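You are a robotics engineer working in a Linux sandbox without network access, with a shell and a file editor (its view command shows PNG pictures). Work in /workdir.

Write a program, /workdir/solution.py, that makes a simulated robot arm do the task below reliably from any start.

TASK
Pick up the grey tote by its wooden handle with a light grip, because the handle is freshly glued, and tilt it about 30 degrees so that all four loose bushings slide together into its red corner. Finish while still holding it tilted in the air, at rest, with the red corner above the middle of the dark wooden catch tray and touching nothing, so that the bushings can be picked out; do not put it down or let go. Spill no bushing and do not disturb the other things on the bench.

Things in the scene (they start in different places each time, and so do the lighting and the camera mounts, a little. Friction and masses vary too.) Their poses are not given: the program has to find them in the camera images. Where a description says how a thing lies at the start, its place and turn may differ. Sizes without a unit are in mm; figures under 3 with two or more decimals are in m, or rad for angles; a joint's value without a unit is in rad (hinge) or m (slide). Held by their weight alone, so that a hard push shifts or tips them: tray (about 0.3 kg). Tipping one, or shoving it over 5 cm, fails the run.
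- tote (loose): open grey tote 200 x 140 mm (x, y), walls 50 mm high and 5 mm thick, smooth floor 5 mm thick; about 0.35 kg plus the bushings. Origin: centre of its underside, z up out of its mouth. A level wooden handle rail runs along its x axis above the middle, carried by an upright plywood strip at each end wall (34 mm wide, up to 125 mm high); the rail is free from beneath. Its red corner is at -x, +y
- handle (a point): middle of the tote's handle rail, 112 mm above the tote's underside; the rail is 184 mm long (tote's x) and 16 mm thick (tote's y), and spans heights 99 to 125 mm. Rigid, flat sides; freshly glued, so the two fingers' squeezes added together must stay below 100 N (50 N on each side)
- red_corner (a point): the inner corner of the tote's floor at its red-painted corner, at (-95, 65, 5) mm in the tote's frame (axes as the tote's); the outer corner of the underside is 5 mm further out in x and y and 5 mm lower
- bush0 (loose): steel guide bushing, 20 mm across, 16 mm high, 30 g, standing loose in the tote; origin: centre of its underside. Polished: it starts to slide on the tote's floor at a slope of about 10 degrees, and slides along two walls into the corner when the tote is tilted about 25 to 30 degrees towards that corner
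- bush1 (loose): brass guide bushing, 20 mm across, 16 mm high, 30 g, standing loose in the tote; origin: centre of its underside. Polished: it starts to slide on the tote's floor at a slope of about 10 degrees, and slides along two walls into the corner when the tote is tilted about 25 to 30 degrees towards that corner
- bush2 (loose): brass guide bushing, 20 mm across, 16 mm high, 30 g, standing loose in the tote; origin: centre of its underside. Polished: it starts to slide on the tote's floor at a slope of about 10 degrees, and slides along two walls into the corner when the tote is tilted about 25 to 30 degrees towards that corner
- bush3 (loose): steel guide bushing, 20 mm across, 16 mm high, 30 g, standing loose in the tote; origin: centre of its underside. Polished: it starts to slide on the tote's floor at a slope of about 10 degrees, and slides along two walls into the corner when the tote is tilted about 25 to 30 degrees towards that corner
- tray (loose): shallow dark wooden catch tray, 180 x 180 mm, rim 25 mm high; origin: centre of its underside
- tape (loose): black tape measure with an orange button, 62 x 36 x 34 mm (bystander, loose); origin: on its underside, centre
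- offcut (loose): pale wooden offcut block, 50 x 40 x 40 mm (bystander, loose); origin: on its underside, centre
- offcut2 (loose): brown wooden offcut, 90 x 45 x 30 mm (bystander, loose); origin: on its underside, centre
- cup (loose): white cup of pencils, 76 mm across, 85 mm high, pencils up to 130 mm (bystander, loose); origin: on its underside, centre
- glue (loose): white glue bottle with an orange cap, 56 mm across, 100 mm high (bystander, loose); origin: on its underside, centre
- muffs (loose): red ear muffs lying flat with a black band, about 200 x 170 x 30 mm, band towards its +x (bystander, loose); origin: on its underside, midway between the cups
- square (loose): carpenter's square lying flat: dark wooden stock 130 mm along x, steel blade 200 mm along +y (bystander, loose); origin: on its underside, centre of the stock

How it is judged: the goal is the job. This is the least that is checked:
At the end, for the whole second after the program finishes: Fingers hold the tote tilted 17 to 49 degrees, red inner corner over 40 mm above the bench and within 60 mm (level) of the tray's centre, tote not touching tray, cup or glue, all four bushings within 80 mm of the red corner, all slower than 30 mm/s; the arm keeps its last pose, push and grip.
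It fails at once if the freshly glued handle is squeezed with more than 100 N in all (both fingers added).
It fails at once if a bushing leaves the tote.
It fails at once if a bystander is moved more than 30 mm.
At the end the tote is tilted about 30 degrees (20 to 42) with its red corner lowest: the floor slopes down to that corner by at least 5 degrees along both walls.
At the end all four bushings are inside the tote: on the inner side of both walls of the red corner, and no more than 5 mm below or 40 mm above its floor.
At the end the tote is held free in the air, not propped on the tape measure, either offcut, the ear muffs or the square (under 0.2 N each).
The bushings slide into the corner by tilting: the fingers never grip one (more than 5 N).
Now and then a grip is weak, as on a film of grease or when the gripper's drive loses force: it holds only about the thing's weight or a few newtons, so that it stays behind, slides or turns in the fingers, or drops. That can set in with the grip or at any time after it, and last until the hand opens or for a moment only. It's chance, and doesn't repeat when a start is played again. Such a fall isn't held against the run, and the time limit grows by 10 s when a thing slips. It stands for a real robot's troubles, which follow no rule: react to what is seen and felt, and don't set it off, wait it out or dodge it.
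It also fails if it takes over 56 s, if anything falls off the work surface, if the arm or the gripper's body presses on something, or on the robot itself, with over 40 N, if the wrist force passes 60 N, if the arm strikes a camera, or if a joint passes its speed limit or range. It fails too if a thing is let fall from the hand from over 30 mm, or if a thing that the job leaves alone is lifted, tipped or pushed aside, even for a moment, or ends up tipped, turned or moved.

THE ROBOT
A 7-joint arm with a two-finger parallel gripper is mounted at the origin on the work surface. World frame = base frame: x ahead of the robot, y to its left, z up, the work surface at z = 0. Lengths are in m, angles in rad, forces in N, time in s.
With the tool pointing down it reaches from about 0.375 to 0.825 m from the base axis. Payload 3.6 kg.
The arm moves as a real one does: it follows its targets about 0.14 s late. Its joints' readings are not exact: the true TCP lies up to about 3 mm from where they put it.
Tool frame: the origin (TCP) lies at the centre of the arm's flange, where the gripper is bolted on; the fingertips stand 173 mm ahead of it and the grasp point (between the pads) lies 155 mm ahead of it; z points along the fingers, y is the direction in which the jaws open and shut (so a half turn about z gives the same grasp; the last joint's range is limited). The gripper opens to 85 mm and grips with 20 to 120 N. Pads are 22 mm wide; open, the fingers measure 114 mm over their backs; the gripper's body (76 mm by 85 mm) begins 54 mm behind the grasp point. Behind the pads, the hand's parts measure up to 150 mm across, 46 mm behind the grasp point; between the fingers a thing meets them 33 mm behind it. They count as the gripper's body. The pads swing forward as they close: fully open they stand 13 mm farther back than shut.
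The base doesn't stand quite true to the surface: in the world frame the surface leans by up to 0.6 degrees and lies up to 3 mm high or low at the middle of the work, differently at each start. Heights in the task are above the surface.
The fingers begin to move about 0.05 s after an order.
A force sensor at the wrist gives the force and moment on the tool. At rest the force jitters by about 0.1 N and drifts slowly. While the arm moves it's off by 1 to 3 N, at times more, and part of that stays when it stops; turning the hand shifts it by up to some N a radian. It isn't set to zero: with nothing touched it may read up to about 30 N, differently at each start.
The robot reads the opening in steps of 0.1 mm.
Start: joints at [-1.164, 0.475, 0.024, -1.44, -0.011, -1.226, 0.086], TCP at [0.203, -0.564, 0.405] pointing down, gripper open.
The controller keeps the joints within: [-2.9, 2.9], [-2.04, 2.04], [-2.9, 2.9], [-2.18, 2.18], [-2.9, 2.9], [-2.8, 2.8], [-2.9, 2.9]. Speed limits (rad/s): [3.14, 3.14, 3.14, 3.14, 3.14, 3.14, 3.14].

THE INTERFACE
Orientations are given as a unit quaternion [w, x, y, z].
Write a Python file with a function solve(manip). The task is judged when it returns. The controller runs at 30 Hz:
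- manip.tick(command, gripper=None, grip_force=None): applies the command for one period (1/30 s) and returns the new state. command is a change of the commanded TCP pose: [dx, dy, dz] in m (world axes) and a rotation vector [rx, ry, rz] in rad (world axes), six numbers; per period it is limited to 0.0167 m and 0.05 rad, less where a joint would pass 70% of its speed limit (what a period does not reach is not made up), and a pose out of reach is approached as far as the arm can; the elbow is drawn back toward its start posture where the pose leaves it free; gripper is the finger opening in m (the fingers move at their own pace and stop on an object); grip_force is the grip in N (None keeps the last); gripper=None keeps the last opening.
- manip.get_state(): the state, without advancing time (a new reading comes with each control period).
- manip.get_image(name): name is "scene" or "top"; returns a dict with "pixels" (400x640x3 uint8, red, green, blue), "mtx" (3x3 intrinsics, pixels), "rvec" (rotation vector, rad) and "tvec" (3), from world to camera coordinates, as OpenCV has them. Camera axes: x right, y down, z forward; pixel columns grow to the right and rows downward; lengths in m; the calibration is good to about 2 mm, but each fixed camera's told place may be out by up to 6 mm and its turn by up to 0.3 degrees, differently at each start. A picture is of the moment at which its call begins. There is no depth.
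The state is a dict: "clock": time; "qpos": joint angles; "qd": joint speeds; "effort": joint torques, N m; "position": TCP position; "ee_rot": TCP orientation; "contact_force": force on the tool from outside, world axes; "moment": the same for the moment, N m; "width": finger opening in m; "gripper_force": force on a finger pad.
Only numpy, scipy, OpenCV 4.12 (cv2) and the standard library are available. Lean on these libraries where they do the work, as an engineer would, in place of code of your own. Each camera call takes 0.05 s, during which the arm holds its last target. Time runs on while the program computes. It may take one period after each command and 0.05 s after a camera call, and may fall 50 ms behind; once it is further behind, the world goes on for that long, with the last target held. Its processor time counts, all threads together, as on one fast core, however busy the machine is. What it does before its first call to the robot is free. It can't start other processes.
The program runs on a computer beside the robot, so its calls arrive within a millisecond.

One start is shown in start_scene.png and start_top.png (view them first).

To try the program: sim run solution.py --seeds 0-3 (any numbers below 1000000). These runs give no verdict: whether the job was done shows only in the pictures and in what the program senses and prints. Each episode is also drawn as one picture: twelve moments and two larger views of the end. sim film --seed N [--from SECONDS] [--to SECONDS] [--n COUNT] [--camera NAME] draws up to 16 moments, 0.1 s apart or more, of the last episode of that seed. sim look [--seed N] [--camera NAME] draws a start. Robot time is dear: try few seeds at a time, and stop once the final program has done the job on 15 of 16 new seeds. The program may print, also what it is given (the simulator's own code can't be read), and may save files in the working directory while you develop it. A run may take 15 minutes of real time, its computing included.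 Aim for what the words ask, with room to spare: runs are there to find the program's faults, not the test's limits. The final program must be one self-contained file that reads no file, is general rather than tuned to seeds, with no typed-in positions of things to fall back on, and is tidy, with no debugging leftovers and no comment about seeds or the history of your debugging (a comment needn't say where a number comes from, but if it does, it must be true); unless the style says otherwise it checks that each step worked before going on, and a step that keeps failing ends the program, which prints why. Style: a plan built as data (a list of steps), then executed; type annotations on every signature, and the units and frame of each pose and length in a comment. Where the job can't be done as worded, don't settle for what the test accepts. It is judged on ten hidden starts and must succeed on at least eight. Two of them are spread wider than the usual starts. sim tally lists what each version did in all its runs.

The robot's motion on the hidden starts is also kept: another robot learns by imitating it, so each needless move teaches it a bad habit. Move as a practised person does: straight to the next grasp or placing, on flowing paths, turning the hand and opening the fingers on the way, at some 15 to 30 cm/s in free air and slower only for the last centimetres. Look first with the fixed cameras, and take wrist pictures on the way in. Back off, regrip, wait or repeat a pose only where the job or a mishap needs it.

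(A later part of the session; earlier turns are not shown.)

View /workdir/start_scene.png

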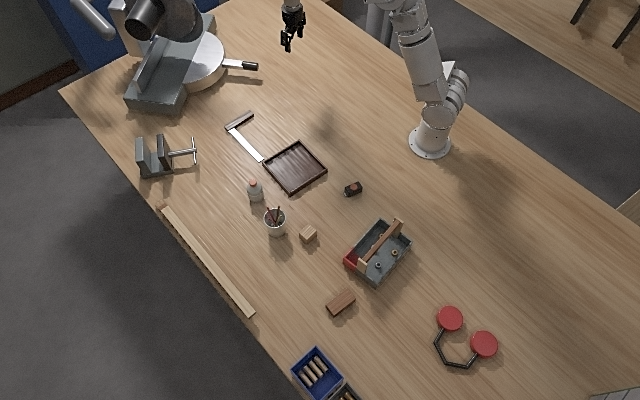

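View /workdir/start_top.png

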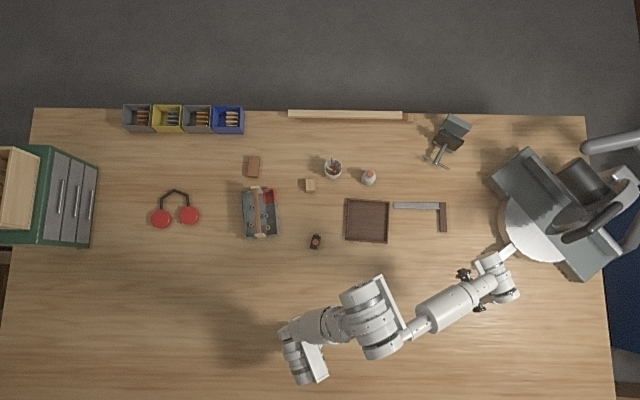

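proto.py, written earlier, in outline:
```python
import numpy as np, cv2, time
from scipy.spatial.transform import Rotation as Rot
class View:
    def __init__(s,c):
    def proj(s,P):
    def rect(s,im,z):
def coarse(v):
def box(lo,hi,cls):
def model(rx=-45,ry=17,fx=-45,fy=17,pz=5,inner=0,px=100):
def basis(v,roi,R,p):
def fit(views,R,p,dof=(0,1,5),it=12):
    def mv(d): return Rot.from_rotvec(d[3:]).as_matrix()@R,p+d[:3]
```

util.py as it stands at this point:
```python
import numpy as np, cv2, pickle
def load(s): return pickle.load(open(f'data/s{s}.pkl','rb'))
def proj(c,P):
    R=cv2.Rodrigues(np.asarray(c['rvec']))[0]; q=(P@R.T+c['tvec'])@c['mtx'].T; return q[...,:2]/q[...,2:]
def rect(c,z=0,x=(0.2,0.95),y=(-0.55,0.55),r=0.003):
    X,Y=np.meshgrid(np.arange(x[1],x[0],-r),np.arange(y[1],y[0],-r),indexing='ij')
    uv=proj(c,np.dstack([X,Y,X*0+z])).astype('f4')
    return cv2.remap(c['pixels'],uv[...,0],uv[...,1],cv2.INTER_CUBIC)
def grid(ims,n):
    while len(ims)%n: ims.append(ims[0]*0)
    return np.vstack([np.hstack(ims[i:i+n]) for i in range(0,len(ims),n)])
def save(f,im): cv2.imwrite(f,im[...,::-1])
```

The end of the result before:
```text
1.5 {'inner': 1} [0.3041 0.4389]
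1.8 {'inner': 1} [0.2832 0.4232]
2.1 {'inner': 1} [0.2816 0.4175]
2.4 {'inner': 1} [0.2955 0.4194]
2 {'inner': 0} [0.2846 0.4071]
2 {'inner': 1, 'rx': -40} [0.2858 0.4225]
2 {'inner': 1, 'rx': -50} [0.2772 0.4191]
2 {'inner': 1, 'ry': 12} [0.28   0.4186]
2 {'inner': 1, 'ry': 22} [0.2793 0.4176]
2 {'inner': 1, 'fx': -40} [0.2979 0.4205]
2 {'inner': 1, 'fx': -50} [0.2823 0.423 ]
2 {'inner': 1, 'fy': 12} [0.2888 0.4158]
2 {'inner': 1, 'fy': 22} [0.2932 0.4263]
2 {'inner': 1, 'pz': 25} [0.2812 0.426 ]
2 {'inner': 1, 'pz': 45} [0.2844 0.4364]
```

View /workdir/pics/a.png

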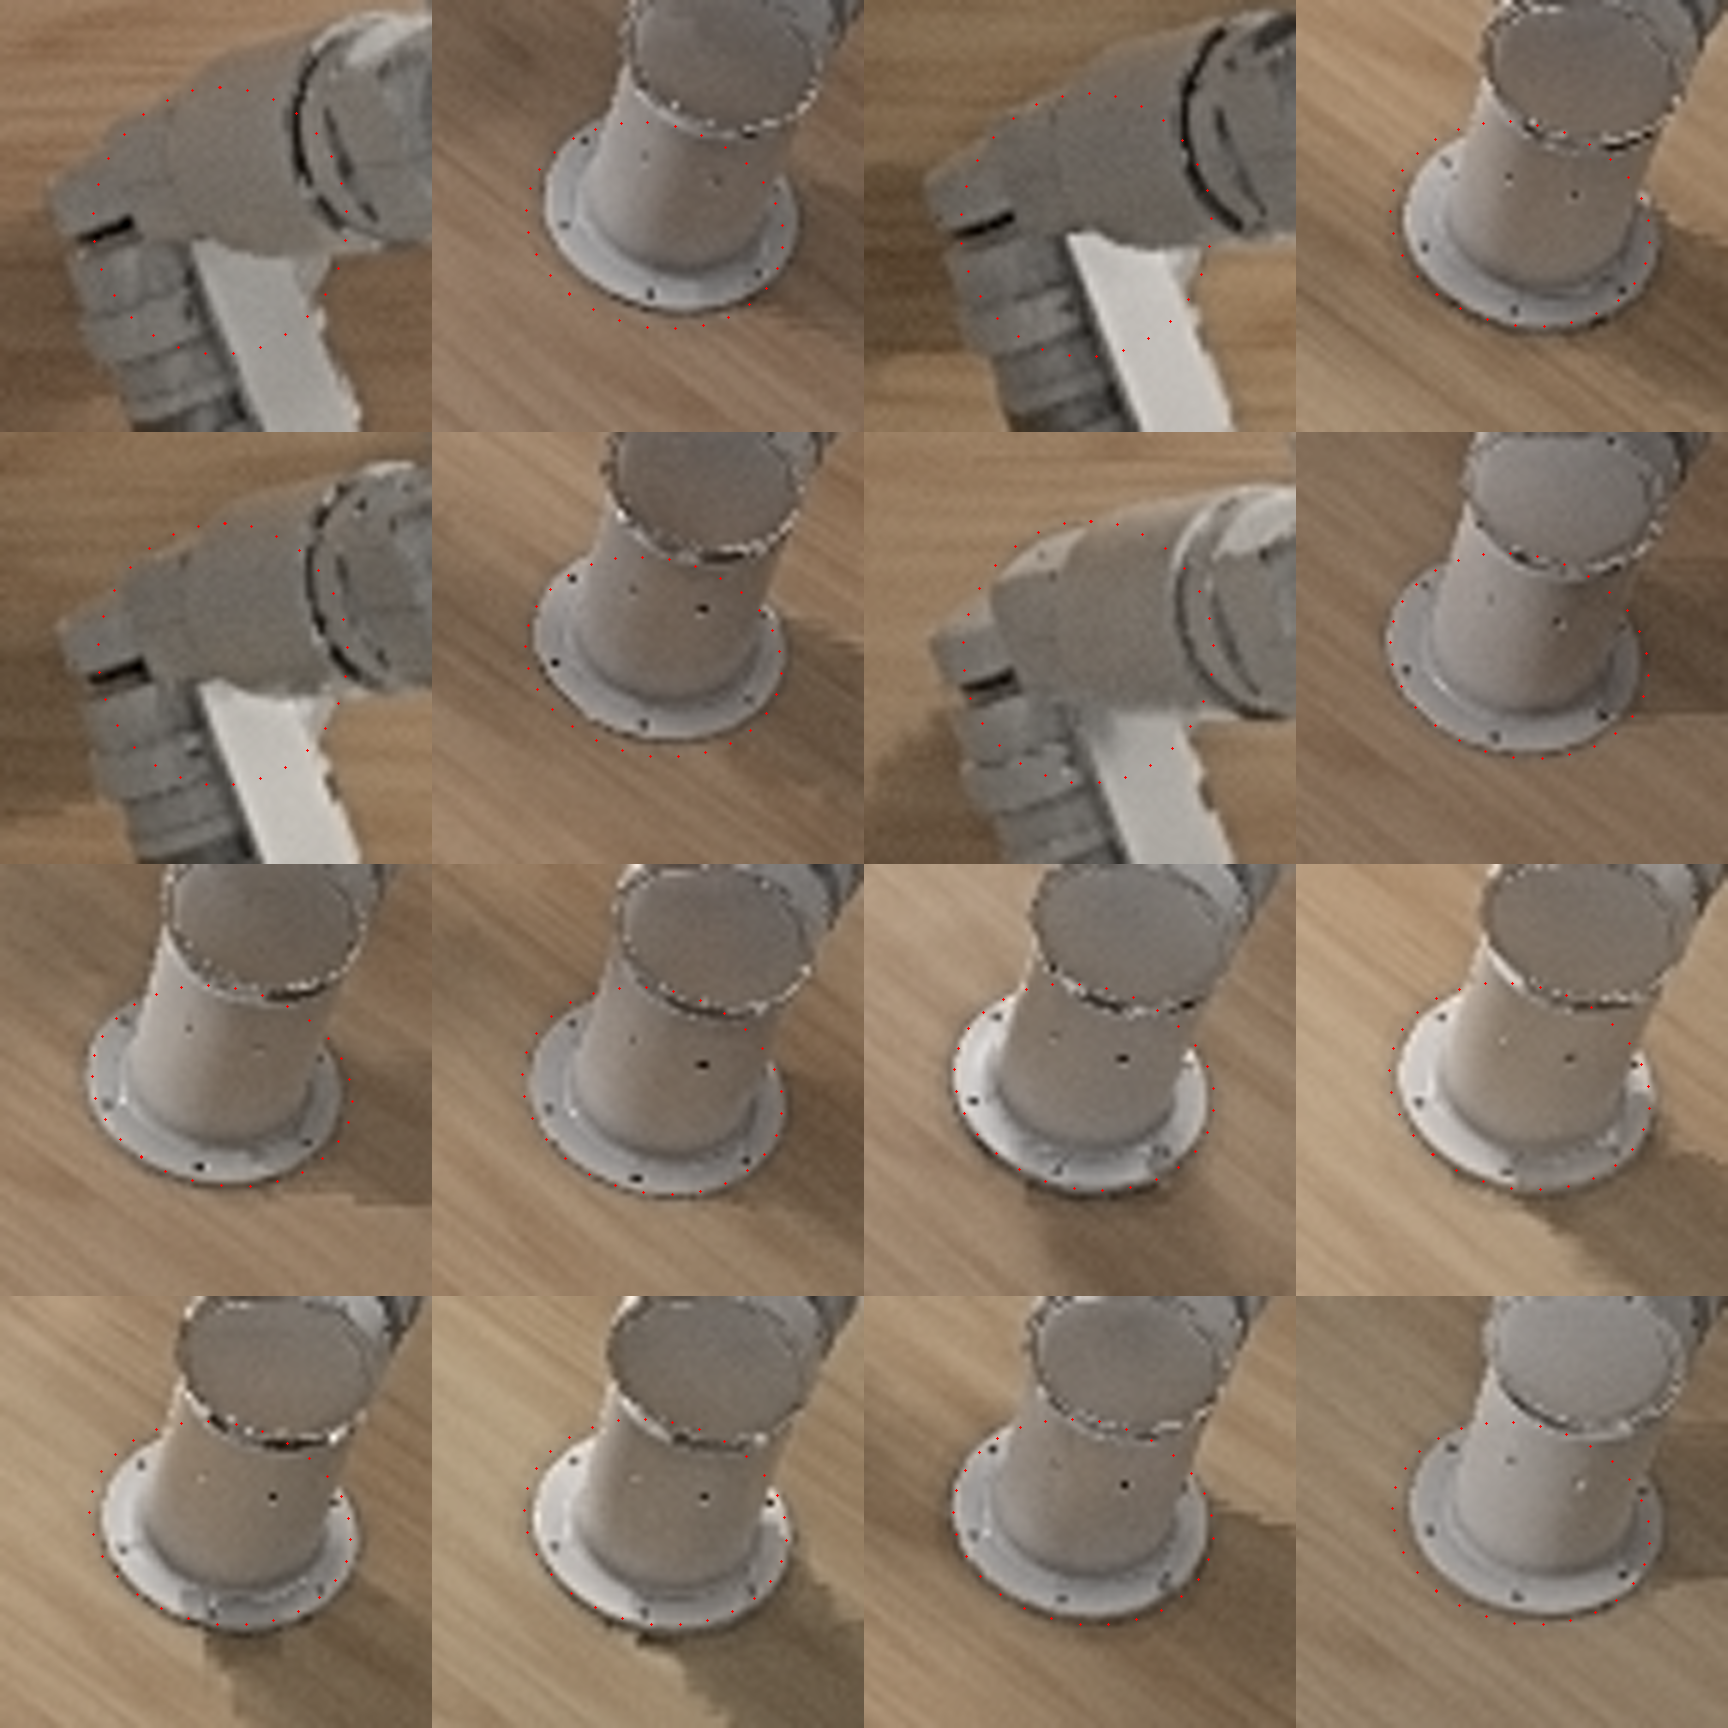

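```bash
cd /workdir; cat > t3.py <<'E'
import proto
from proto import *; from util import *
np.set_printoptions(precision=1,suppress=True,linewidth=200)
fits=pickle.load(open('fits.pkl','rb')); proto.SIG=2; proto.M=model(inner=1,rx=-50,ry=20,fx=-47)
def base(v,r,z=0.0):
    a=np.arctan2(v.eye[1],v.eye[0])+np.radians(np.linspace(-105,105,60)); ring=np.c_[np.cos(a),np.sin(a),a*0]
    o=np.mgrid[-22:23,-22:23].reshape(2,-1).T/1000; o=np.c_[o,np.full(len(o),z)]
    B=np.log(v.px[...,2].astype('f4')+8)
    f=lambda rr: cv2.remap(B,v.proj(o[:,None]+rr*ring).astype('f4'),None,cv2.INTER_LINEAR)
    sc=(f(r-.003)-f(r+.003)).mean(1); return sc.max(),o[sc.argmax()]
A=[]
for s in range(24):
    V=[View(load(s)[n]) for n in ('top','scene')]
    rs=np.arange(.079,.088,.001); sc=[base(V[1],r)[0] for r in rs]; c,o=base(V[1],.083)
    F=[fit([v],*fits[s][i]) for i,v in enumerate(V)]; d=(F[1][1]-F[0][1])[:2]*1000
    print(s,rs[np.argmax(sc)].round(3),round(c,2),o[:2]*1000,d,np.degrees(Rot.from_matrix(F[0][0]@F[1][0].T).as_rotvec()[2:])); A.append([*o[:2]*1000,*d])
A=np.array(A); print(A.mean(0),A.std(0),(A[:,2:]-A[:,:2]).std(0))
E
OPENBLAS_NUM_THREADS=1 python3 t3.py
```

```text
0 0.083 0.52 [-17.  -2.] [-19.5  -4.3] [0.4]
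1 0.082 0.48 [-1.  1.] [ 9.7 -6.5] [0.6]
2 0.083 0.55 [-3.  7.] [-11.2   6.5] [-0.7]
3 0.082 0.72 [ 1. -2.] [3.7 7.5] [-0.1]
4 0.083 0.46 [-13.  -5.] [-5.6 -1.7] [-0.4]
5 0.083 0.51 [-7. -9.] [2.  0.5] [1.4]
6 0.083 0.38 [ 0. -5.] [2.6 1.2] [-0.]
7 0.083 0.51 [-12.   1.] [-10.1   2.5] [-0.1]
8 0.083 0.46 [ 3. -5.] [ 2.5 -1.2] [1.2]
9 0.083 0.52 [-6.  3.] [-9.8  6.3] [0.1]
10 0.083 0.42 [-1.  3.] [-0.8  2.6] [-1.]
11 0.083 0.54 [-8. -7.] [ 2.8 -3.7] [0.4]
12 0.083 0.57 [ 2. -1.] [ 1.5 -3.7] [0.8]
13 0.083 0.5 [-6. -1.] [-10.6  -3.8] [1.2]
14 0.083 0.45 [-3.  4.] [1.4 0.9] [2.4]
15 0.083 0.55 [-4.  5.] [ 1.1 -0.2] [-0.5]
16 0.083 0.52 [-1.  7.] [ 4.5 19.3] [1.1]
17 0.083 0.56 [ 3. -4.] [ 8.7 -8.1] [-1.1]
18 0.083 0.56 [1. 6.] [0.4 2.9] [-0.2]
19 0.084 0.64 [-11.  -2.] [-8.  -4.2] [-0.1]
20 0.083 0.61 [-2. -5.] [-2.2  3.2] [3.1]
21 0.084 0.49 [-7. -2.] [-10.   -8.3] [-0.7]
22 0.083 0.45 [-12.   2.] [-8.4  6.5] [0.2]
23 0.083 0.59 [-8.  2.] [-7.6  6.6] [0.6]
[-4.7 -0.4 -2.6  0.9] [5.4 4.4 7.1 6. ] [4.7 5.3]
```

```bash
cd /workdir; mkdir -p logs; (cat proto.py; cat <<'E'
import pickle
from scipy.spatial.transform import Slerp
SIG=2; M=model(inner=1,rx=-50,ry=20,fx=-47)
def base(v,r=.083,z=0.005):
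    a=np.arctan2(v.eye[1],v.eye[0])+np.radians(np.linspace(-105,105,60)); ring=np.c_[np.cos(a),np.sin(a),a*0]
    o=np.mgrid[-22:23,-22:23].reshape(2,-1).T/1000; o=np.c_[o,np.full(len(o),z)]
    B=np.log(v.px[...,2].astype('f4')+8)
    f=lambda rr: cv2.remap(B,v.proj(o[:,None]+rr*ring).astype('f4'),None,cv2.INTER_LINEAR)
    sc=(f(r-.003)-f(r+.003)).mean(1); return o[sc.argmax()]*[1,1,0]
def solve(m):
    log=[];ims=[]
    def look():
        c=[m.get_image(n) for n in ('top','scene')]; ims.append((m.get_state(),c)); return [View(x) for x in c]
    V=look(); c=coarse(V[0]); R,p,*_=fit(V,Rot.from_euler('z',c[3]).as_matrix(),np.array([c[1],c[2],0]))
    p=fit(V[1:],R,p,(0,1))[1]-base(V[1]); tr=tray(V[0]); s=m.get_state()
    cur=[s['position'].copy(),Rot.from_quat(s['ee_rot'],scalar_first=True)]
    def go(P,Q,T,g=None):
        p0,r0=cur; sl=Slerp([0,1],Rot.concatenate([r0,Q])); n=int(T*30)
        for i in range(1,n+1):
            u=i/n; u=min(1,u**3*(10-15*u+6*u*u)); pp=p0+(P-p0)*u; r=sl(u)
            st=m.tick(np.r_[pp-cur[0],(r*cur[1].inv()).as_rotvec()],g,35); cur[:]=pp,r; log.append(dict(st,cp=pp,cr=r.as_quat()))
    Rt=Rot.from_matrix(R); G=min((Rt*Rot.from_euler(a,np.pi) for a in 'xy'),key=lambda g:(g*cur[1].inv()).magnitude())
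    h=p+[0,0,.112+.155]
    go(h+[0,0,.07],G,3.5,.06); go(h,G,1); go(h,G,.3); look(); go(h,G,1.5,0); go(h+[0,0,.15],G,1.3); go(*cur,.5); look()
    tilt=Rt*Rot.from_rotvec(np.radians(31)*np.array([-1,-1,0])/2**.5)
    P=np.array([tr[1],tr[2],.12])+tilt.apply([.095,-.065,.262])
    go(np.r_[P[:2],cur[0][2]],G,2.2); go(*cur,.5); go(P,tilt*Rt.inv()*G,2); go(*cur,1.5); look()
    pickle.dump((log,ims,(R,p,tr)),open('/workdir/logs/e%d.pkl'%(p[0]*1000),'wb')); print(p,tr)
E
) > exp.py; sim run exp.py --seeds 0-1; ls logs pics
```

```text
seed 0: ran (16.19 s, 0.19 s of it while the program computed)
  peaks (forces smoothed over 0.04 s; joint_speed as a share of its limit): {'wrist_N': 4.93, 'joint_speed': 0.24}
  printed:
    [0.51502603 0.12716354 0.        ] (0.8892041444778442, np.float64(0.4680000000000003), np.float64(-0.15399999999999947), np.float64(0.5235987755982988))
seed 1: ran (16.21 s, 0.21 s of it while the program computed)
  peaks (forces smoothed over 0.04 s; joint_speed as a share of its limit): {'wrist_N': 6.13, 'joint_speed': 0.33}
  printed:
    [ 0.44415171 -0.34155575  0.        ] (0.9369182586669922, np.float64(0.5940000000000004), np.float64(0.356000000000001), np.float64(0.10471975511965978))
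seed 0 drawn, picture: /workdir/pics/film_26_0.png
seed 1 drawn, picture: /workdir/pics/film_26_1.png
2 run
logs:
e444.pkl
e515.pkl

pics:
a.png
b.png
film_26_0.png
film_26_1.png
look_1.png
```

View /workdir/pics/film_26_0.png

```bash
cd /workdir; cat > t4.py <<'E'
from util import *
np.set_printoptions(precision=3,suppress=True,linewidth=220)
o=[]
for f in ('e515','e444'):
    log,ims,_=pickle.load(open(f'logs/{f}.pkl','rb'))
    for i,s in enumerate(log):
        if i%12==0 or (144<i<172 and i%2==0) or 190<i<212 and i%2==0: print('%.2f w%.1f g%.1f'%(s['clock'],s['width']*1e3,s['gripper_force']),(s['contact_force']-log[0]['contact_force']).round(1),s['moment']-log[0]['moment'],((s['position']-s['cp'])*1e3).round(1),s['qpos'].round(2))
    for st,c in ims:
        for x in c:
            u,v=proj(x,st['position']-[0,0,.2]).astype(int); v=max(v,75); o.append(cv2.resize(x['pixels'][v-75:v+75,u-75:u+75],(450,450),interpolation=cv2.INTER_CUBIC))
save('pics/a.png',grid(o,4))
E
python3 t4.py
```

View /workdir/pics/a.png

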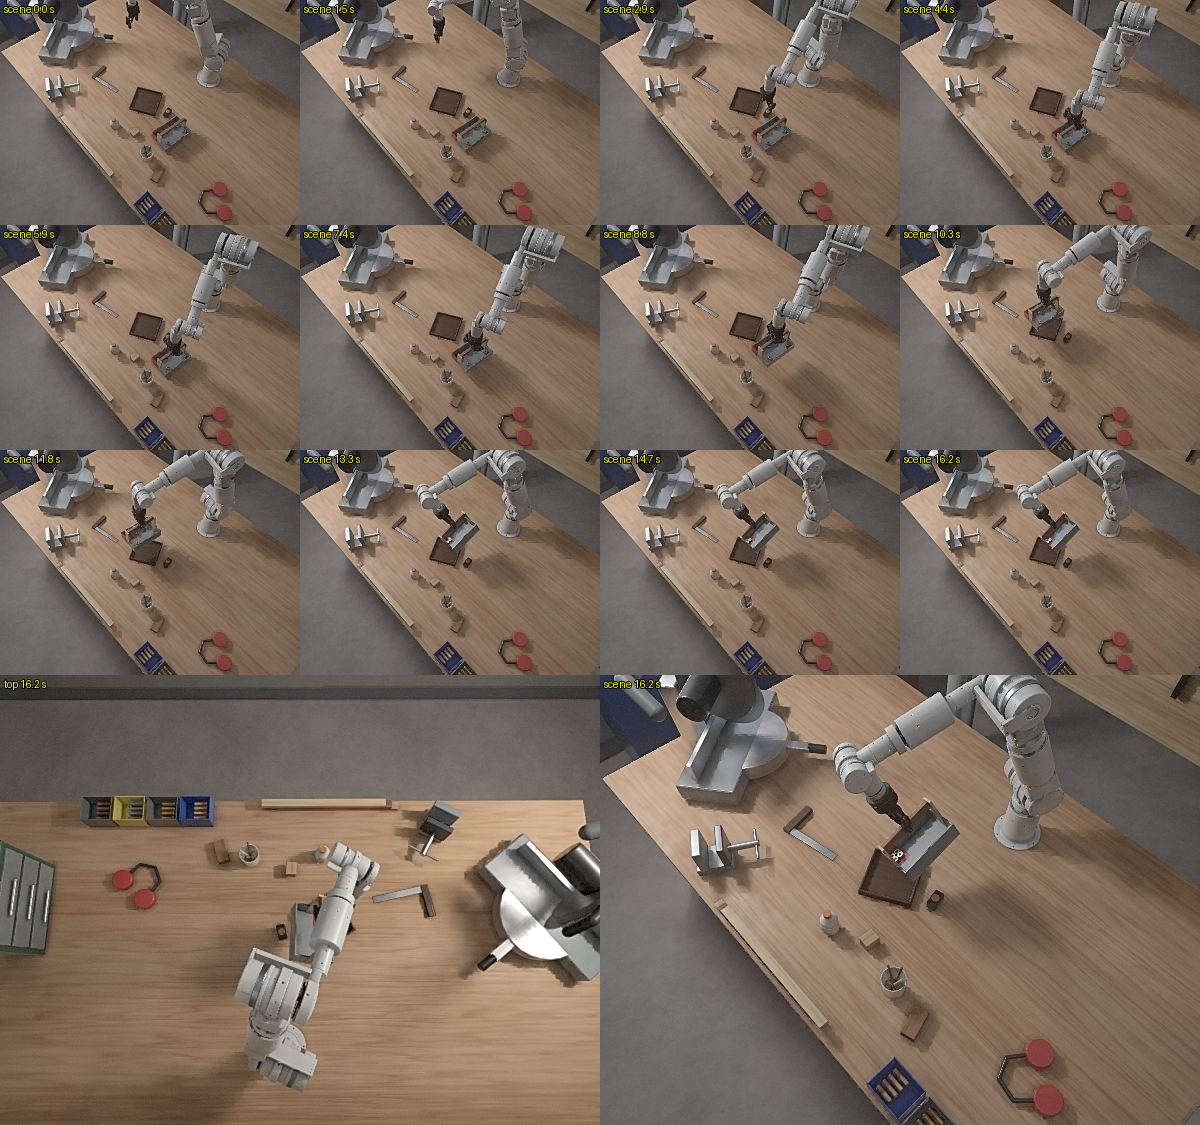

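```text
0.33 w85.5 g0.0 [0. 0. 0.] [0. 0. 0.] [-0. -0.  0.] [-1.16  0.48  0.03 -1.44 -0.01 -1.23  0.09]
0.72 w59.9 g0.0 [-0.3 -0.6 -0.3] [-0.001  0.002 -0.001] [-5.3 -8.2  2.2] [-1.16  0.47  0.03 -1.45 -0.01 -1.22  0.09]
1.12 w59.9 g0.0 [-0.6  0.1 -0.2] [-0.025  0.016 -0.004] [-12.4 -22.8   2.8] [-1.11  0.42  0.03 -1.54 -0.01 -1.18  0.08]
1.52 w59.9 g0.0 [-1.8  0.4  0.3] [-0.046  0.033 -0.012] [-18.8 -38.8   4.7] [-0.98  0.31  0.05 -1.72 -0.02 -1.11  0.09]
1.93 w59.9 g0.0 [-0.5  0.2 -0.1] [-0.08   0.042 -0.027] [-22.5 -48.6   5.9] [-0.76  0.19  0.11 -1.92 -0.03 -1.03  0.17]
2.33 w59.9 g0.0 [-2.6  0.5  0.1] [-0.135  0.046 -0.05 ] [-21.2 -46.2   6.1] [-0.48  0.14  0.22 -2.02 -0.04 -0.98  0.32]
2.73 w59.9 g0.0 [-2.9 -0.  -1.7] [-0.153  0.041 -0.072] [-21.4 -36.5   5.7] [-0.22  0.19  0.32 -2.   -0.08 -0.96  0.47]
3.12 w59.9 g0.0 [-4.  -1.  -0.5] [-0.185  0.03  -0.083] [-14.4 -20.2   4.3] [-0.04  0.29  0.35 -1.9  -0.13 -0.97  0.54]
3.52 w59.9 g0.0 [-3.9 -1.5 -0.7] [-0.198  0.028 -0.089] [-5.8 -5.5  1.7] [ 0.06  0.35  0.34 -1.82 -0.14 -0.99  0.55]
3.92 w59.9 g0.0 [-4.5 -1.9 -0.2] [-0.214  0.023 -0.092] [-1.7 -1.   1.7] [ 0.11  0.37  0.29 -1.8  -0.13 -0.99  0.54]
4.33 w59.9 g0.0 [-5.  -1.9 -0. ] [-0.222  0.043 -0.084] [-0.7  0.1 17.4] [ 0.15  0.4   0.24 -1.81 -0.12 -0.94  0.53]
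4.72 w59.9 g0.0 [-4.2 -1.8 -0.4] [-0.215  0.034 -0.091] [-1.6 -0.3  5.1] [ 0.19  0.46  0.19 -1.85 -0.12 -0.84  0.52]
5.22 w59.9 g0.0 [-4.3 -2.  -0.1] [-0.208  0.03  -0.093] [-2.7 -0.7 -0.3] [ 0.22  0.48  0.15 -1.85 -0.1  -0.83  0.5 ]
5.29 w54.1 g0.0 [-4.4 -2.  -0.1] [-0.21   0.029 -0.09 ] [-2.4 -0.6 -0.1] [ 0.22  0.48  0.15 -1.85 -0.1  -0.83  0.5 ]
5.36 w44.3 g0.0 [-4.5 -1.8  0.1] [-0.223  0.033 -0.092] [-2.2 -0.5  0. ] [ 0.22  0.48  0.15 -1.85 -0.1  -0.83  0.5 ]
5.42 w34.3 g0.0 [-4.5 -1.9 -0.3] [-0.213  0.024 -0.095] [-2.1 -0.5  0.1] [ 0.22  0.48  0.14 -1.84 -0.09 -0.83  0.5 ]
5.49 w24.3 g0.0 [-4.3 -2.   0. ] [-0.211  0.033 -0.092] [-1.9 -0.5  0.2] [ 0.23  0.48  0.14 -1.84 -0.09 -0.83  0.5 ]
5.56 w15.5 g34.0 [-5.2 -0.9  1.9] [ 0.241  0.138 -0.168] [-1.7 -0.2  0.3] [ 0.23  0.48  0.13 -1.84 -0.09 -0.83  0.49]
5.62 w15.5 g34.4 [-4.5 -1.6  0.9] [ 0.151  0.073 -0.052] [-1.6 -0.3  0.4] [ 0.23  0.48  0.13 -1.84 -0.09 -0.83  0.49]
5.69 w15.5 g34.4 [-4.7 -2.   1.3] [ 0.128  0.127 -0.029] [-1.6 -0.3  0.4] [ 0.24  0.48  0.13 -1.84 -0.08 -0.83  0.49]
5.76 w15.5 g34.5 [-4.7 -2.   1.4] [ 0.129  0.169 -0.009] [-1.6 -0.3  0.4] [ 0.24  0.48  0.12 -1.84 -0.08 -0.83  0.48]
5.83 w15.5 g34.5 [-4.9 -2.   1.5] [ 0.141  0.16  -0.004] [-1.6 -0.3  0.4] [ 0.24  0.48  0.12 -1.84 -0.08 -0.83  0.48]
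5.89 w15.5 g34.5 [-5.1 -1.9  1.7] [ 0.156  0.169 -0.007] [-1.6 -0.3  0.4] [ 0.25  0.48  0.11 -1.84 -0.08 -0.83  0.48]
5.96 w15.5 g34.5 [-5.  -1.7  1.5] [ 0.169  0.162 -0.005] [-1.6 -0.3  0.4] [ 0.25  0.48  0.11 -1.84 -0.07 -0.83  0.48]
6.03 w15.5 g34.6 [-4.8 -1.8  1.9] [0.181 0.169 0.006] [-1.6 -0.3  0.4] [ 0.25  0.48  0.11 -1.83 -0.07 -0.83  0.48]
6.09 w15.5 g34.6 [-4.8 -1.9  1.9] [0.183 0.173 0.006] [-1.6 -0.3  0.4] [ 0.25  0.48  0.1  -1.83 -0.07 -0.83  0.48]
6.42 w15.5 g34.6 [-4.9 -1.8  1.7] [ 0.219  0.141 -0.004] [-1.6 -0.3  0.4] [ 0.27  0.49  0.08 -1.83 -0.06 -0.83  0.47]
6.83 w15.5 g34.6 [-4.  -1.4  0.8] [ 0.239  0.032 -0.053] [-1.7 -0.3 -1. ] [ 0.28  0.49  0.07 -1.83 -0.05 -0.83  0.46]
6.89 w15.5 g34.0 [-4.1 -1.5 -1.6] [ 0.037 -0.042 -0.091] [-1.8 -0.3 -3.7] [ 0.28  0.49  0.06 -1.82 -0.05 -0.83  0.46]
6.96 w15.5 g34.0 [-4.6 -1.9 -3.9] [-0.186 -0.043 -0.094] [-2.  -0.5 -8.2] [ 0.28  0.49  0.06 -1.82 -0.04 -0.84  0.46]
7.03 w15.5 g34.1 [-4.6 -2.1 -5.5] [-0.225  0.032 -0.097] [ -2.1  -0.6 -14. ] [ 0.29  0.49  0.06 -1.82 -0.04 -0.85  0.45]
7.09 w15.5 g34.1 [-5.1 -1.5 -4.6] [-0.209  0.028 -0.097] [ -2.1  -0.6 -18.3] [ 0.29  0.48  0.06 -1.81 -0.04 -0.86  0.45]
7.16 w15.5 g34.2 [-3.9 -0.8 -3.5] [-0.207 -0.04  -0.098] [ -1.8  -0.5 -21.7] [ 0.29  0.47  0.06 -1.81 -0.04 -0.87  0.45]
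7.22 w15.5 g34.2 [-4.3 -1.6 -4.5] [-0.209 -0.015 -0.103] [ -1.6  -0.4 -24.6] [ 0.29  0.46  0.05 -1.8  -0.04 -0.9   0.45]
7.29 w15.5 g34.2 [-5.1 -1.9 -5. ] [-0.216  0.011 -0.093] [ -1.5  -0.4 -27.1] [ 0.29  0.44  0.05 -1.78 -0.03 -0.92  0.44]
7.36 w15.5 g34.2 [-4.  -1.9 -4. ] [-0.213 -0.001 -0.089] [ -1.5  -0.4 -28.8] [ 0.29  0.43  0.05 -1.77 -0.03 -0.95  0.44]
7.42 w15.5 g34.2 [-5.2 -1.2 -4.1] [-0.212  0.    -0.092] [ -1.4  -0.4 -29.3] [ 0.29  0.41  0.05 -1.75 -0.03 -0.98  0.44]
7.62 w15.5 g34.2 [-4.9 -1.6 -4.7] [-0.209  0.008 -0.094] [ -1.3  -0.3 -24.3] [ 0.29  0.37  0.05 -1.7  -0.02 -1.08  0.44]
8.03 w15.5 g34.2 [-4.4 -1.9 -3.9] [-0.211  0.012 -0.091] [-1.6 -0.4 -2. ] [ 0.3   0.33  0.04 -1.63 -0.02 -1.18  0.43]
8.43 w15.5 g34.2 [-4.4 -1.9 -4. ] [-0.206  0.015 -0.09 ] [-1.8 -0.4  0.3] [ 0.31  0.33  0.03 -1.63 -0.02 -1.19  0.43]
8.93 w15.5 g34.2 [-4.7 -1.6 -3.7] [-0.184  0.015 -0.093] [-0.8  6.5  0.9] [ 0.31  0.33  0.02 -1.63 -0.01 -1.19  0.42]
9.32 w15.5 g34.2 [-3.9 -1.2 -4.2] [-0.156  0.001 -0.092] [ 1.7 25.   0.7] [ 0.26  0.31 -0.01 -1.66 -0.   -1.18  0.34]
9.72 w15.5 g34.2 [-4.8 -1.6 -5. ] [-0.198  0.001 -0.097] [ 3.3 35.7  0.9] [ 0.13  0.29 -0.06 -1.69  0.01 -1.16  0.14]
10.12 w15.5 g34.2 [-4.3 -1.3 -5.1] [-0.217  0.073 -0.096] [-0.8 28.8  1.5] [-0.05  0.29 -0.11 -1.69  0.03 -1.17 -0.09]
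10.53 w15.5 g34.2 [-4.5 -2.6 -3.7] [-0.284  0.035 -0.085] [-3.3  7.4  1.5] [-0.18  0.32 -0.13 -1.65  0.04 -1.17 -0.23]
10.93 w15.5 g34.2 [-4.5 -1.8 -4.2] [-0.213  0.01  -0.088] [-2.  -0.2  0.3] [-0.21  0.33 -0.12 -1.64  0.04 -1.17 -0.26]
11.32 w15.5 g34.2 [-5.  -1.5 -4.2] [-0.205  0.024 -0.092] [0.2 2.5 0. ] [-0.21  0.33 -0.11 -1.64  0.03 -1.17 -0.25]
11.72 w15.5 g34.2 [-4.5 -2.2 -4. ] [-0.237  0.023 -0.1  ] [-2.4 -0.3  0.4] [-0.23  0.33 -0.1  -1.64  0.04 -1.19 -0.25]
12.12 w15.5 g34.2 [-3.8 -2.3 -3.6] [-0.451 -0.198 -0.131] [-2.2 -0.4  2.4] [-0.27  0.35 -0.07 -1.61  0.09 -1.3  -0.28]
12.53 w15.5 g34.2 [-4.7 -0.9 -2.7] [-0.732 -0.416 -0.178] [-2.1 -0.5  2.5] [-0.33  0.4  -0.03 -1.55  0.16 -1.47 -0.31]
12.93 w15.5 g34.5 [-3.6 -2.3 -2. ] [-0.896 -0.536 -0.219] [-1.8 -0.7  1.6] [-0.37  0.44  0.01 -1.51  0.22 -1.62 -0.32]
13.32 w15.5 g34.5 [-4.3 -2.5 -2. ] [-1.104 -0.647 -0.22 ] [-1.7 -0.4  0.4] [-0.39  0.45  0.03 -1.5   0.23 -1.67 -0.32]
13.72 w15.5 g34.6 [-4.7 -2.3 -1.8] [-1.115 -0.649 -0.226] [-1.1 -0.4  0.2] [-0.4   0.45  0.04 -1.5   0.23 -1.67 -0.31]
14.12 w15.5 g34.6 [-4.3 -2.  -1.8] [-1.112 -0.667 -0.23 ] [-1.  -0.6 -0.6] [-0.41  0.45  0.05 -1.5   0.23 -1.67 -0.31]
14.53 w15.5 g34.6 [-4.4 -2.2 -1.6] [-1.114 -0.658 -0.233] [-1.6 -0.4  0.2] [-0.41  0.45  0.06 -1.5   0.23 -1.67 -0.31]
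0.34 w85.5 g0.0 [0. 0. 0.] [0. 0. 0.] [0. 0. 0.] [-1.17  0.48  0.03 -1.44 -0.01 -1.22  0.08]
0.74 w59.9 g0.0 [-0.5  0.3 -0.5] [0.001 0.008 0.002] [-2.2 -2.7  1.9] [-1.16  0.47  0.03 -1.44 -0.01 -1.22  0.09]
1.14 w59.9 g0.0 [-0.9  0.2 -0.8] [-0.012  0.013  0.005] [-7.7 -6.9  2.7] [-1.14  0.46  0.03 -1.47 -0.01 -1.21  0.09]
1.54 w59.9 g0.0 [0.  0.5 0.1] [-0.015  0.008 -0.   ] [-12.3 -11.6   3.9] [-1.08  0.44  0.04 -1.53 -0.02 -1.17  0.11]
1.94 w59.9 g0.0 [ 1.5  1.5 -0.6] [-0.004  0.009 -0.014] [-15.5 -14.7   4.8] [-0.98  0.42  0.05 -1.59 -0.03 -1.13  0.15]
2.34 w59.9 g0.0 [0.3 1.4 0.1] [ 0.005  0.014 -0.03 ] [-15.6 -14.7   4.8] [-0.87  0.41  0.08 -1.64 -0.04 -1.09  0.19]
2.74 w59.9 g0.0 [0.3 0.5 0.9] [ 0.007  0.014 -0.042] [-12.6 -11.3   5.9] [-0.77  0.42  0.09 -1.67 -0.05 -1.05  0.23]
3.14 w59.9 g0.0 [ 0.7  1.2 -0.1] [ 0.005  0.017 -0.044] [-6.3 -5.5  2.4] [-0.69  0.44  0.1  -1.67 -0.05 -1.04  0.26]
3.54 w59.9 g0.0 [ 0.6  1.3 -0.9] [-0.003  0.016 -0.046] [-1.3  0.  -0.1] [-0.65  0.45  0.1  -1.67 -0.05 -1.03  0.27]
3.94 w59.9 g0.0 [ 0.7  1.4 -0.5] [-0.003  0.021 -0.05 ] [0.5 0.5 1.3] [-0.63  0.45  0.08 -1.67 -0.04 -1.03  0.26]
4.34 w59.9 g0.0 [0.9 1.  0.3] [-0.004  0.028 -0.055] [ 1.4  0.2 17.1] [-0.62  0.48  0.07 -1.69 -0.04 -0.98  0.26]
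4.74 w59.9 g0.0 [ 1.4  1.2 -0.5] [-0.006  0.024 -0.051] [-0.1 -0.5  4.9] [-0.61  0.53  0.05 -1.73 -0.03 -0.88  0.26]
5.24 w59.9 g0.0 [ 0.6  1.5 -0.1] [-0.008  0.013 -0.056] [ 0.2  0.7 -0.1] [-0.6   0.54  0.04 -1.73 -0.03 -0.87  0.25]
5.31 w54.1 g0.0 [ 0.6  1.4 -0.1] [-0.009  0.027 -0.05 ] [ 0.3  0.8 -0.2] [-0.6   0.54  0.04 -1.73 -0.03 -0.87  0.25]
5.38 w44.3 g0.0 [ 0.7  1.2 -0.4] [-0.014  0.027 -0.051] [ 0.2  1.  -0.3] [-0.6   0.54  0.04 -1.73 -0.03 -0.87  0.25]
5.44 w34.3 g0.0 [0.9 1.2 0.1] [-0.015  0.024 -0.059] [ 0.2  1.1 -0.4] [-0.6   0.54  0.03 -1.73 -0.02 -0.87  0.25]
5.51 w24.3 g0.4 [ 1.   1.3 -0. ] [-0.062  0.068 -0.05 ] [ 0.1  1.2 -0.5] [-0.6   0.54  0.03 -1.73 -0.02 -0.87  0.25]
5.58 w15.5 g34.2 [-1.1  0.7 -2.3] [-0.211  0.622  0.122] [-0.3  0.8 -0.3] [-0.59  0.54  0.03 -1.73 -0.02 -0.87  0.24]
5.64 w15.5 g34.8 [1.  0.7 0.3] [-0.291  0.292 -0.048] [ 0.1  0.9 -0.3] [-0.59  0.54  0.03 -1.73 -0.02 -0.87  0.24]
5.71 w15.5 g34.9 [-0.5  1.4  1.2] [-0.161  0.508 -0.061] [ 0.1  0.9 -0.3] [-0.59  0.54  0.03 -1.73 -0.02 -0.87  0.24]
5.78 w15.5 g34.9 [-0.7  1.6  0.6] [-0.177  0.518 -0.058] [ 0.2  0.9 -0.3] [-0.59  0.54  0.03 -1.73 -0.02 -0.87  0.24]
5.84 w15.5 g34.7 [-0.1  1.1 -0.1] [-0.189  0.515 -0.055] [ 0.3  0.9 -0.3] [-0.59  0.54  0.03 -1.73 -0.02 -0.87  0.24]
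5.91 w15.5 g34.7 [-0.5  1.4 -0.8] [-0.191  0.525 -0.084] [ 0.4  0.8 -0.3] [-0.59  0.55  0.03 -1.73 -0.02 -0.87  0.24]
5.97 w15.5 g34.6 [-0.6  1.3 -1.2] [-0.168  0.504 -0.091] [ 0.5  0.8 -0.3] [-0.59  0.55  0.02 -1.73 -0.02 -0.87  0.24]
6.04 w15.5 g34.6 [-0.2  1.1 -1.5] [-0.147  0.467 -0.085] [ 0.6  0.8 -0.2] [-0.59  0.55  0.02 -1.72 -0.02 -0.87  0.24]
6.11 w15.5 g34.5 [-0.2  1.3 -1.9] [-0.127  0.433 -0.081] [ 0.6  0.8 -0.2] [-0.59  0.55  0.02 -1.72 -0.02 -0.87  0.24]
6.44 w15.5 g34.2 [ 0.1  1.4 -3.5] [-0.023  0.32  -0.05 ] [ 0.8  0.8 -0.1] [-0.58  0.55  0.02 -1.72 -0.01 -0.87  0.24]
6.84 w15.5 g34.1 [ 0.1  1.3 -4.8] [-0.007  0.145 -0.06 ] [ 0.8  0.7 -1.3] [-0.58  0.55  0.01 -1.72 -0.01 -0.87  0.23]
6.91 w15.5 g34.1 [ 0.4  1.2 -5.4] [-0.046  0.011 -0.054] [ 0.8  0.7 -3.9] [-0.58  0.55  0.01 -1.72 -0.01 -0.88  0.23]
6.97 w15.5 g34.2 [ 0.4  1.3 -5.3] [-0.036  0.01  -0.052] [ 0.9  0.7 -8.4] [-0.58  0.55  0.01 -1.72 -0.01 -0.88  0.23]
7.04 w15.5 g34.2 [ 0.9  1.5 -6.8] [-0.033  0.031 -0.056] [  0.9   0.7 -13.9] [-0.58  0.55  0.01 -1.72 -0.01 -0.89  0.23]
7.11 w15.5 g34.2 [ 0.3  2.3 -5.9] [-0.02   0.042 -0.052] [  0.8   0.7 -18.2] [-0.58  0.54  0.01 -1.71 -0.01 -0.9   0.23]
7.17 w15.5 g34.2 [ 0.1  1.7 -6.4] [-0.039  0.023 -0.056] [  0.8   0.6 -21.6] [-0.58  0.53  0.01 -1.7  -0.01 -0.91  0.23]
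7.24 w15.5 g34.2 [ 0.5  0.7 -6.5] [-0.042  0.02  -0.054] [  0.9   0.5 -24.4] [-0.58  0.52  0.01 -1.69 -0.01 -0.94  0.23]
7.31 w15.5 g34.2 [ 0.2  0.6 -5.5] [-0.038  0.015 -0.057] [  1.1   0.4 -26.8] [-0.58  0.5   0.01 -1.68 -0.01 -0.96  0.23]
7.38 w15.5 g34.2 [-0.   1.  -5.5] [-0.038  0.028 -0.052] [  1.2   0.4 -28.4] [-0.58  0.49  0.01 -1.67 -0.   -0.99  0.23]
7.44 w15.5 g34.2 [ 0.5  1.6 -4.6] [-0.031  0.023 -0.057] [  1.2   0.3 -29. ] [-0.58  0.47  0.01 -1.65 -0.   -1.02  0.23]
7.64 w15.5 g34.2 [-0.1  0.9 -4.6] [-0.031  0.029 -0.051] [  1.1   0.3 -23.8] [-0.58  0.43  0.01 -1.6  -0.   -1.11  0.23]
8.04 w15.5 g34.2 [ 0.5  1.1 -4.9] [-0.031  0.021 -0.058] [ 1.1  1.  -1.9] [-0.58  0.39  0.01 -1.54 -0.   -1.21  0.23]
8.44 w15.5 g34.2 [ 0.5  1.4 -5.2] [-0.033  0.03  -0.052] [ 0.9  0.8 -0.1] [-0.58  0.39  0.01 -1.54 -0.   -1.21  0.23]
8.94 w15.5 g34.2 [-0.2  0.3 -5.2] [-0.13   0.084 -0.053] [ -1.1 -13.3   1.9] [-0.57  0.39  0.01 -1.54 -0.01 -1.21  0.24]
9.34 w15.5 g34.2 [-0.2 -0.7 -5.3] [-0.182  0.062 -0.05 ] [ -8.7 -51.5   1.1] [-0.43  0.33  0.02 -1.63 -0.01 -1.18  0.39]
9.74 w15.5 g34.2 [ 1.6  0.7 -4. ] [-0.04   0.037 -0.057] [-13.2 -80.6   1.5] [-0.13  0.27  0.09 -1.71 -0.03 -1.16  0.77]
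10.14 w15.5 g34.2 [ 2.   0.5 -4.3] [ 0.017  0.021 -0.054] [-18.2 -83.1   2.7] [ 0.18  0.34  0.18 -1.6  -0.06 -1.2   1.16]
10.54 w15.5 g34.3 [ 0.6  1.6 -6.1] [ 0.117  0.013 -0.054] [-12.5 -44.2   2.5] [ 0.37  0.47  0.23 -1.41 -0.1  -1.27  1.39]
10.94 w15.5 g34.2 [ 1.1  1.3 -4.8] [-0.066 -0.009 -0.048] [ -5.4 -25.6   0.9] [ 0.41  0.52  0.22 -1.34 -0.11 -1.3   1.43]
11.34 w15.5 g34.2 [ 0.6  1.2 -5.5] [-0.036  0.023 -0.055] [ -4.5 -26.4   0.2] [ 0.43  0.52  0.19 -1.33 -0.1  -1.3   1.42]
11.74 w15.5 g34.3 [ 1.1  0.4 -5.1] [-0.143  0.017 -0.05 ] [ -4.4 -25.7   0.4] [ 0.43  0.52  0.18 -1.33 -0.08 -1.29  1.41]
12.14 w15.5 g34.3 [ 0.8  1.4 -5.7] [-0.324  0.025 -0.058] [ -3.7 -25.7   0.7] [ 0.4   0.51  0.19 -1.35  0.02 -1.23  1.36]
12.54 w15.5 g34.3 [ 0.3  0.9 -5.3] [-0.61   0.024 -0.058] [ -3.6 -26.2   1. ] [ 0.34  0.49  0.22 -1.38  0.19 -1.12  1.25]
12.94 w15.5 g34.4 [ 1.1  0.7 -5.7] [-0.848  0.085 -0.039] [ -0.8 -32.2   0.1] [ 0.27  0.48  0.26 -1.42  0.34 -1.05  1.15]
13.34 w15.5 g34.5 [ 1.2  0.3 -6.4] [-1.022  0.05  -0.06 ] [ -4.9 -24.8   0.1] [ 0.25  0.47  0.28 -1.43  0.4  -1.03  1.11]
13.74 w15.5 g34.5 [ 1.   0.2 -6.2] [-1.035  0.059 -0.068] [ -5.  -25.3   0. ] [ 0.26  0.47  0.27 -1.43  0.41 -1.03  1.1 ]
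14.14 w15.5 g34.6 [ 0.5  0.3 -6.3] [-1.045  0.058 -0.066] [ -4.7 -27.1  -0.2] [ 0.26  0.47  0.26 -1.43  0.42 -1.03  1.1 ]
14.54 w15.5 g34.5 [ 0.6  0.5 -6.2] [-1.035  0.065 -0.073] [ -4.7 -26.1   0.9] [ 0.26  0.47  0.26 -1.43  0.42 -1.03  1.1 ]
```

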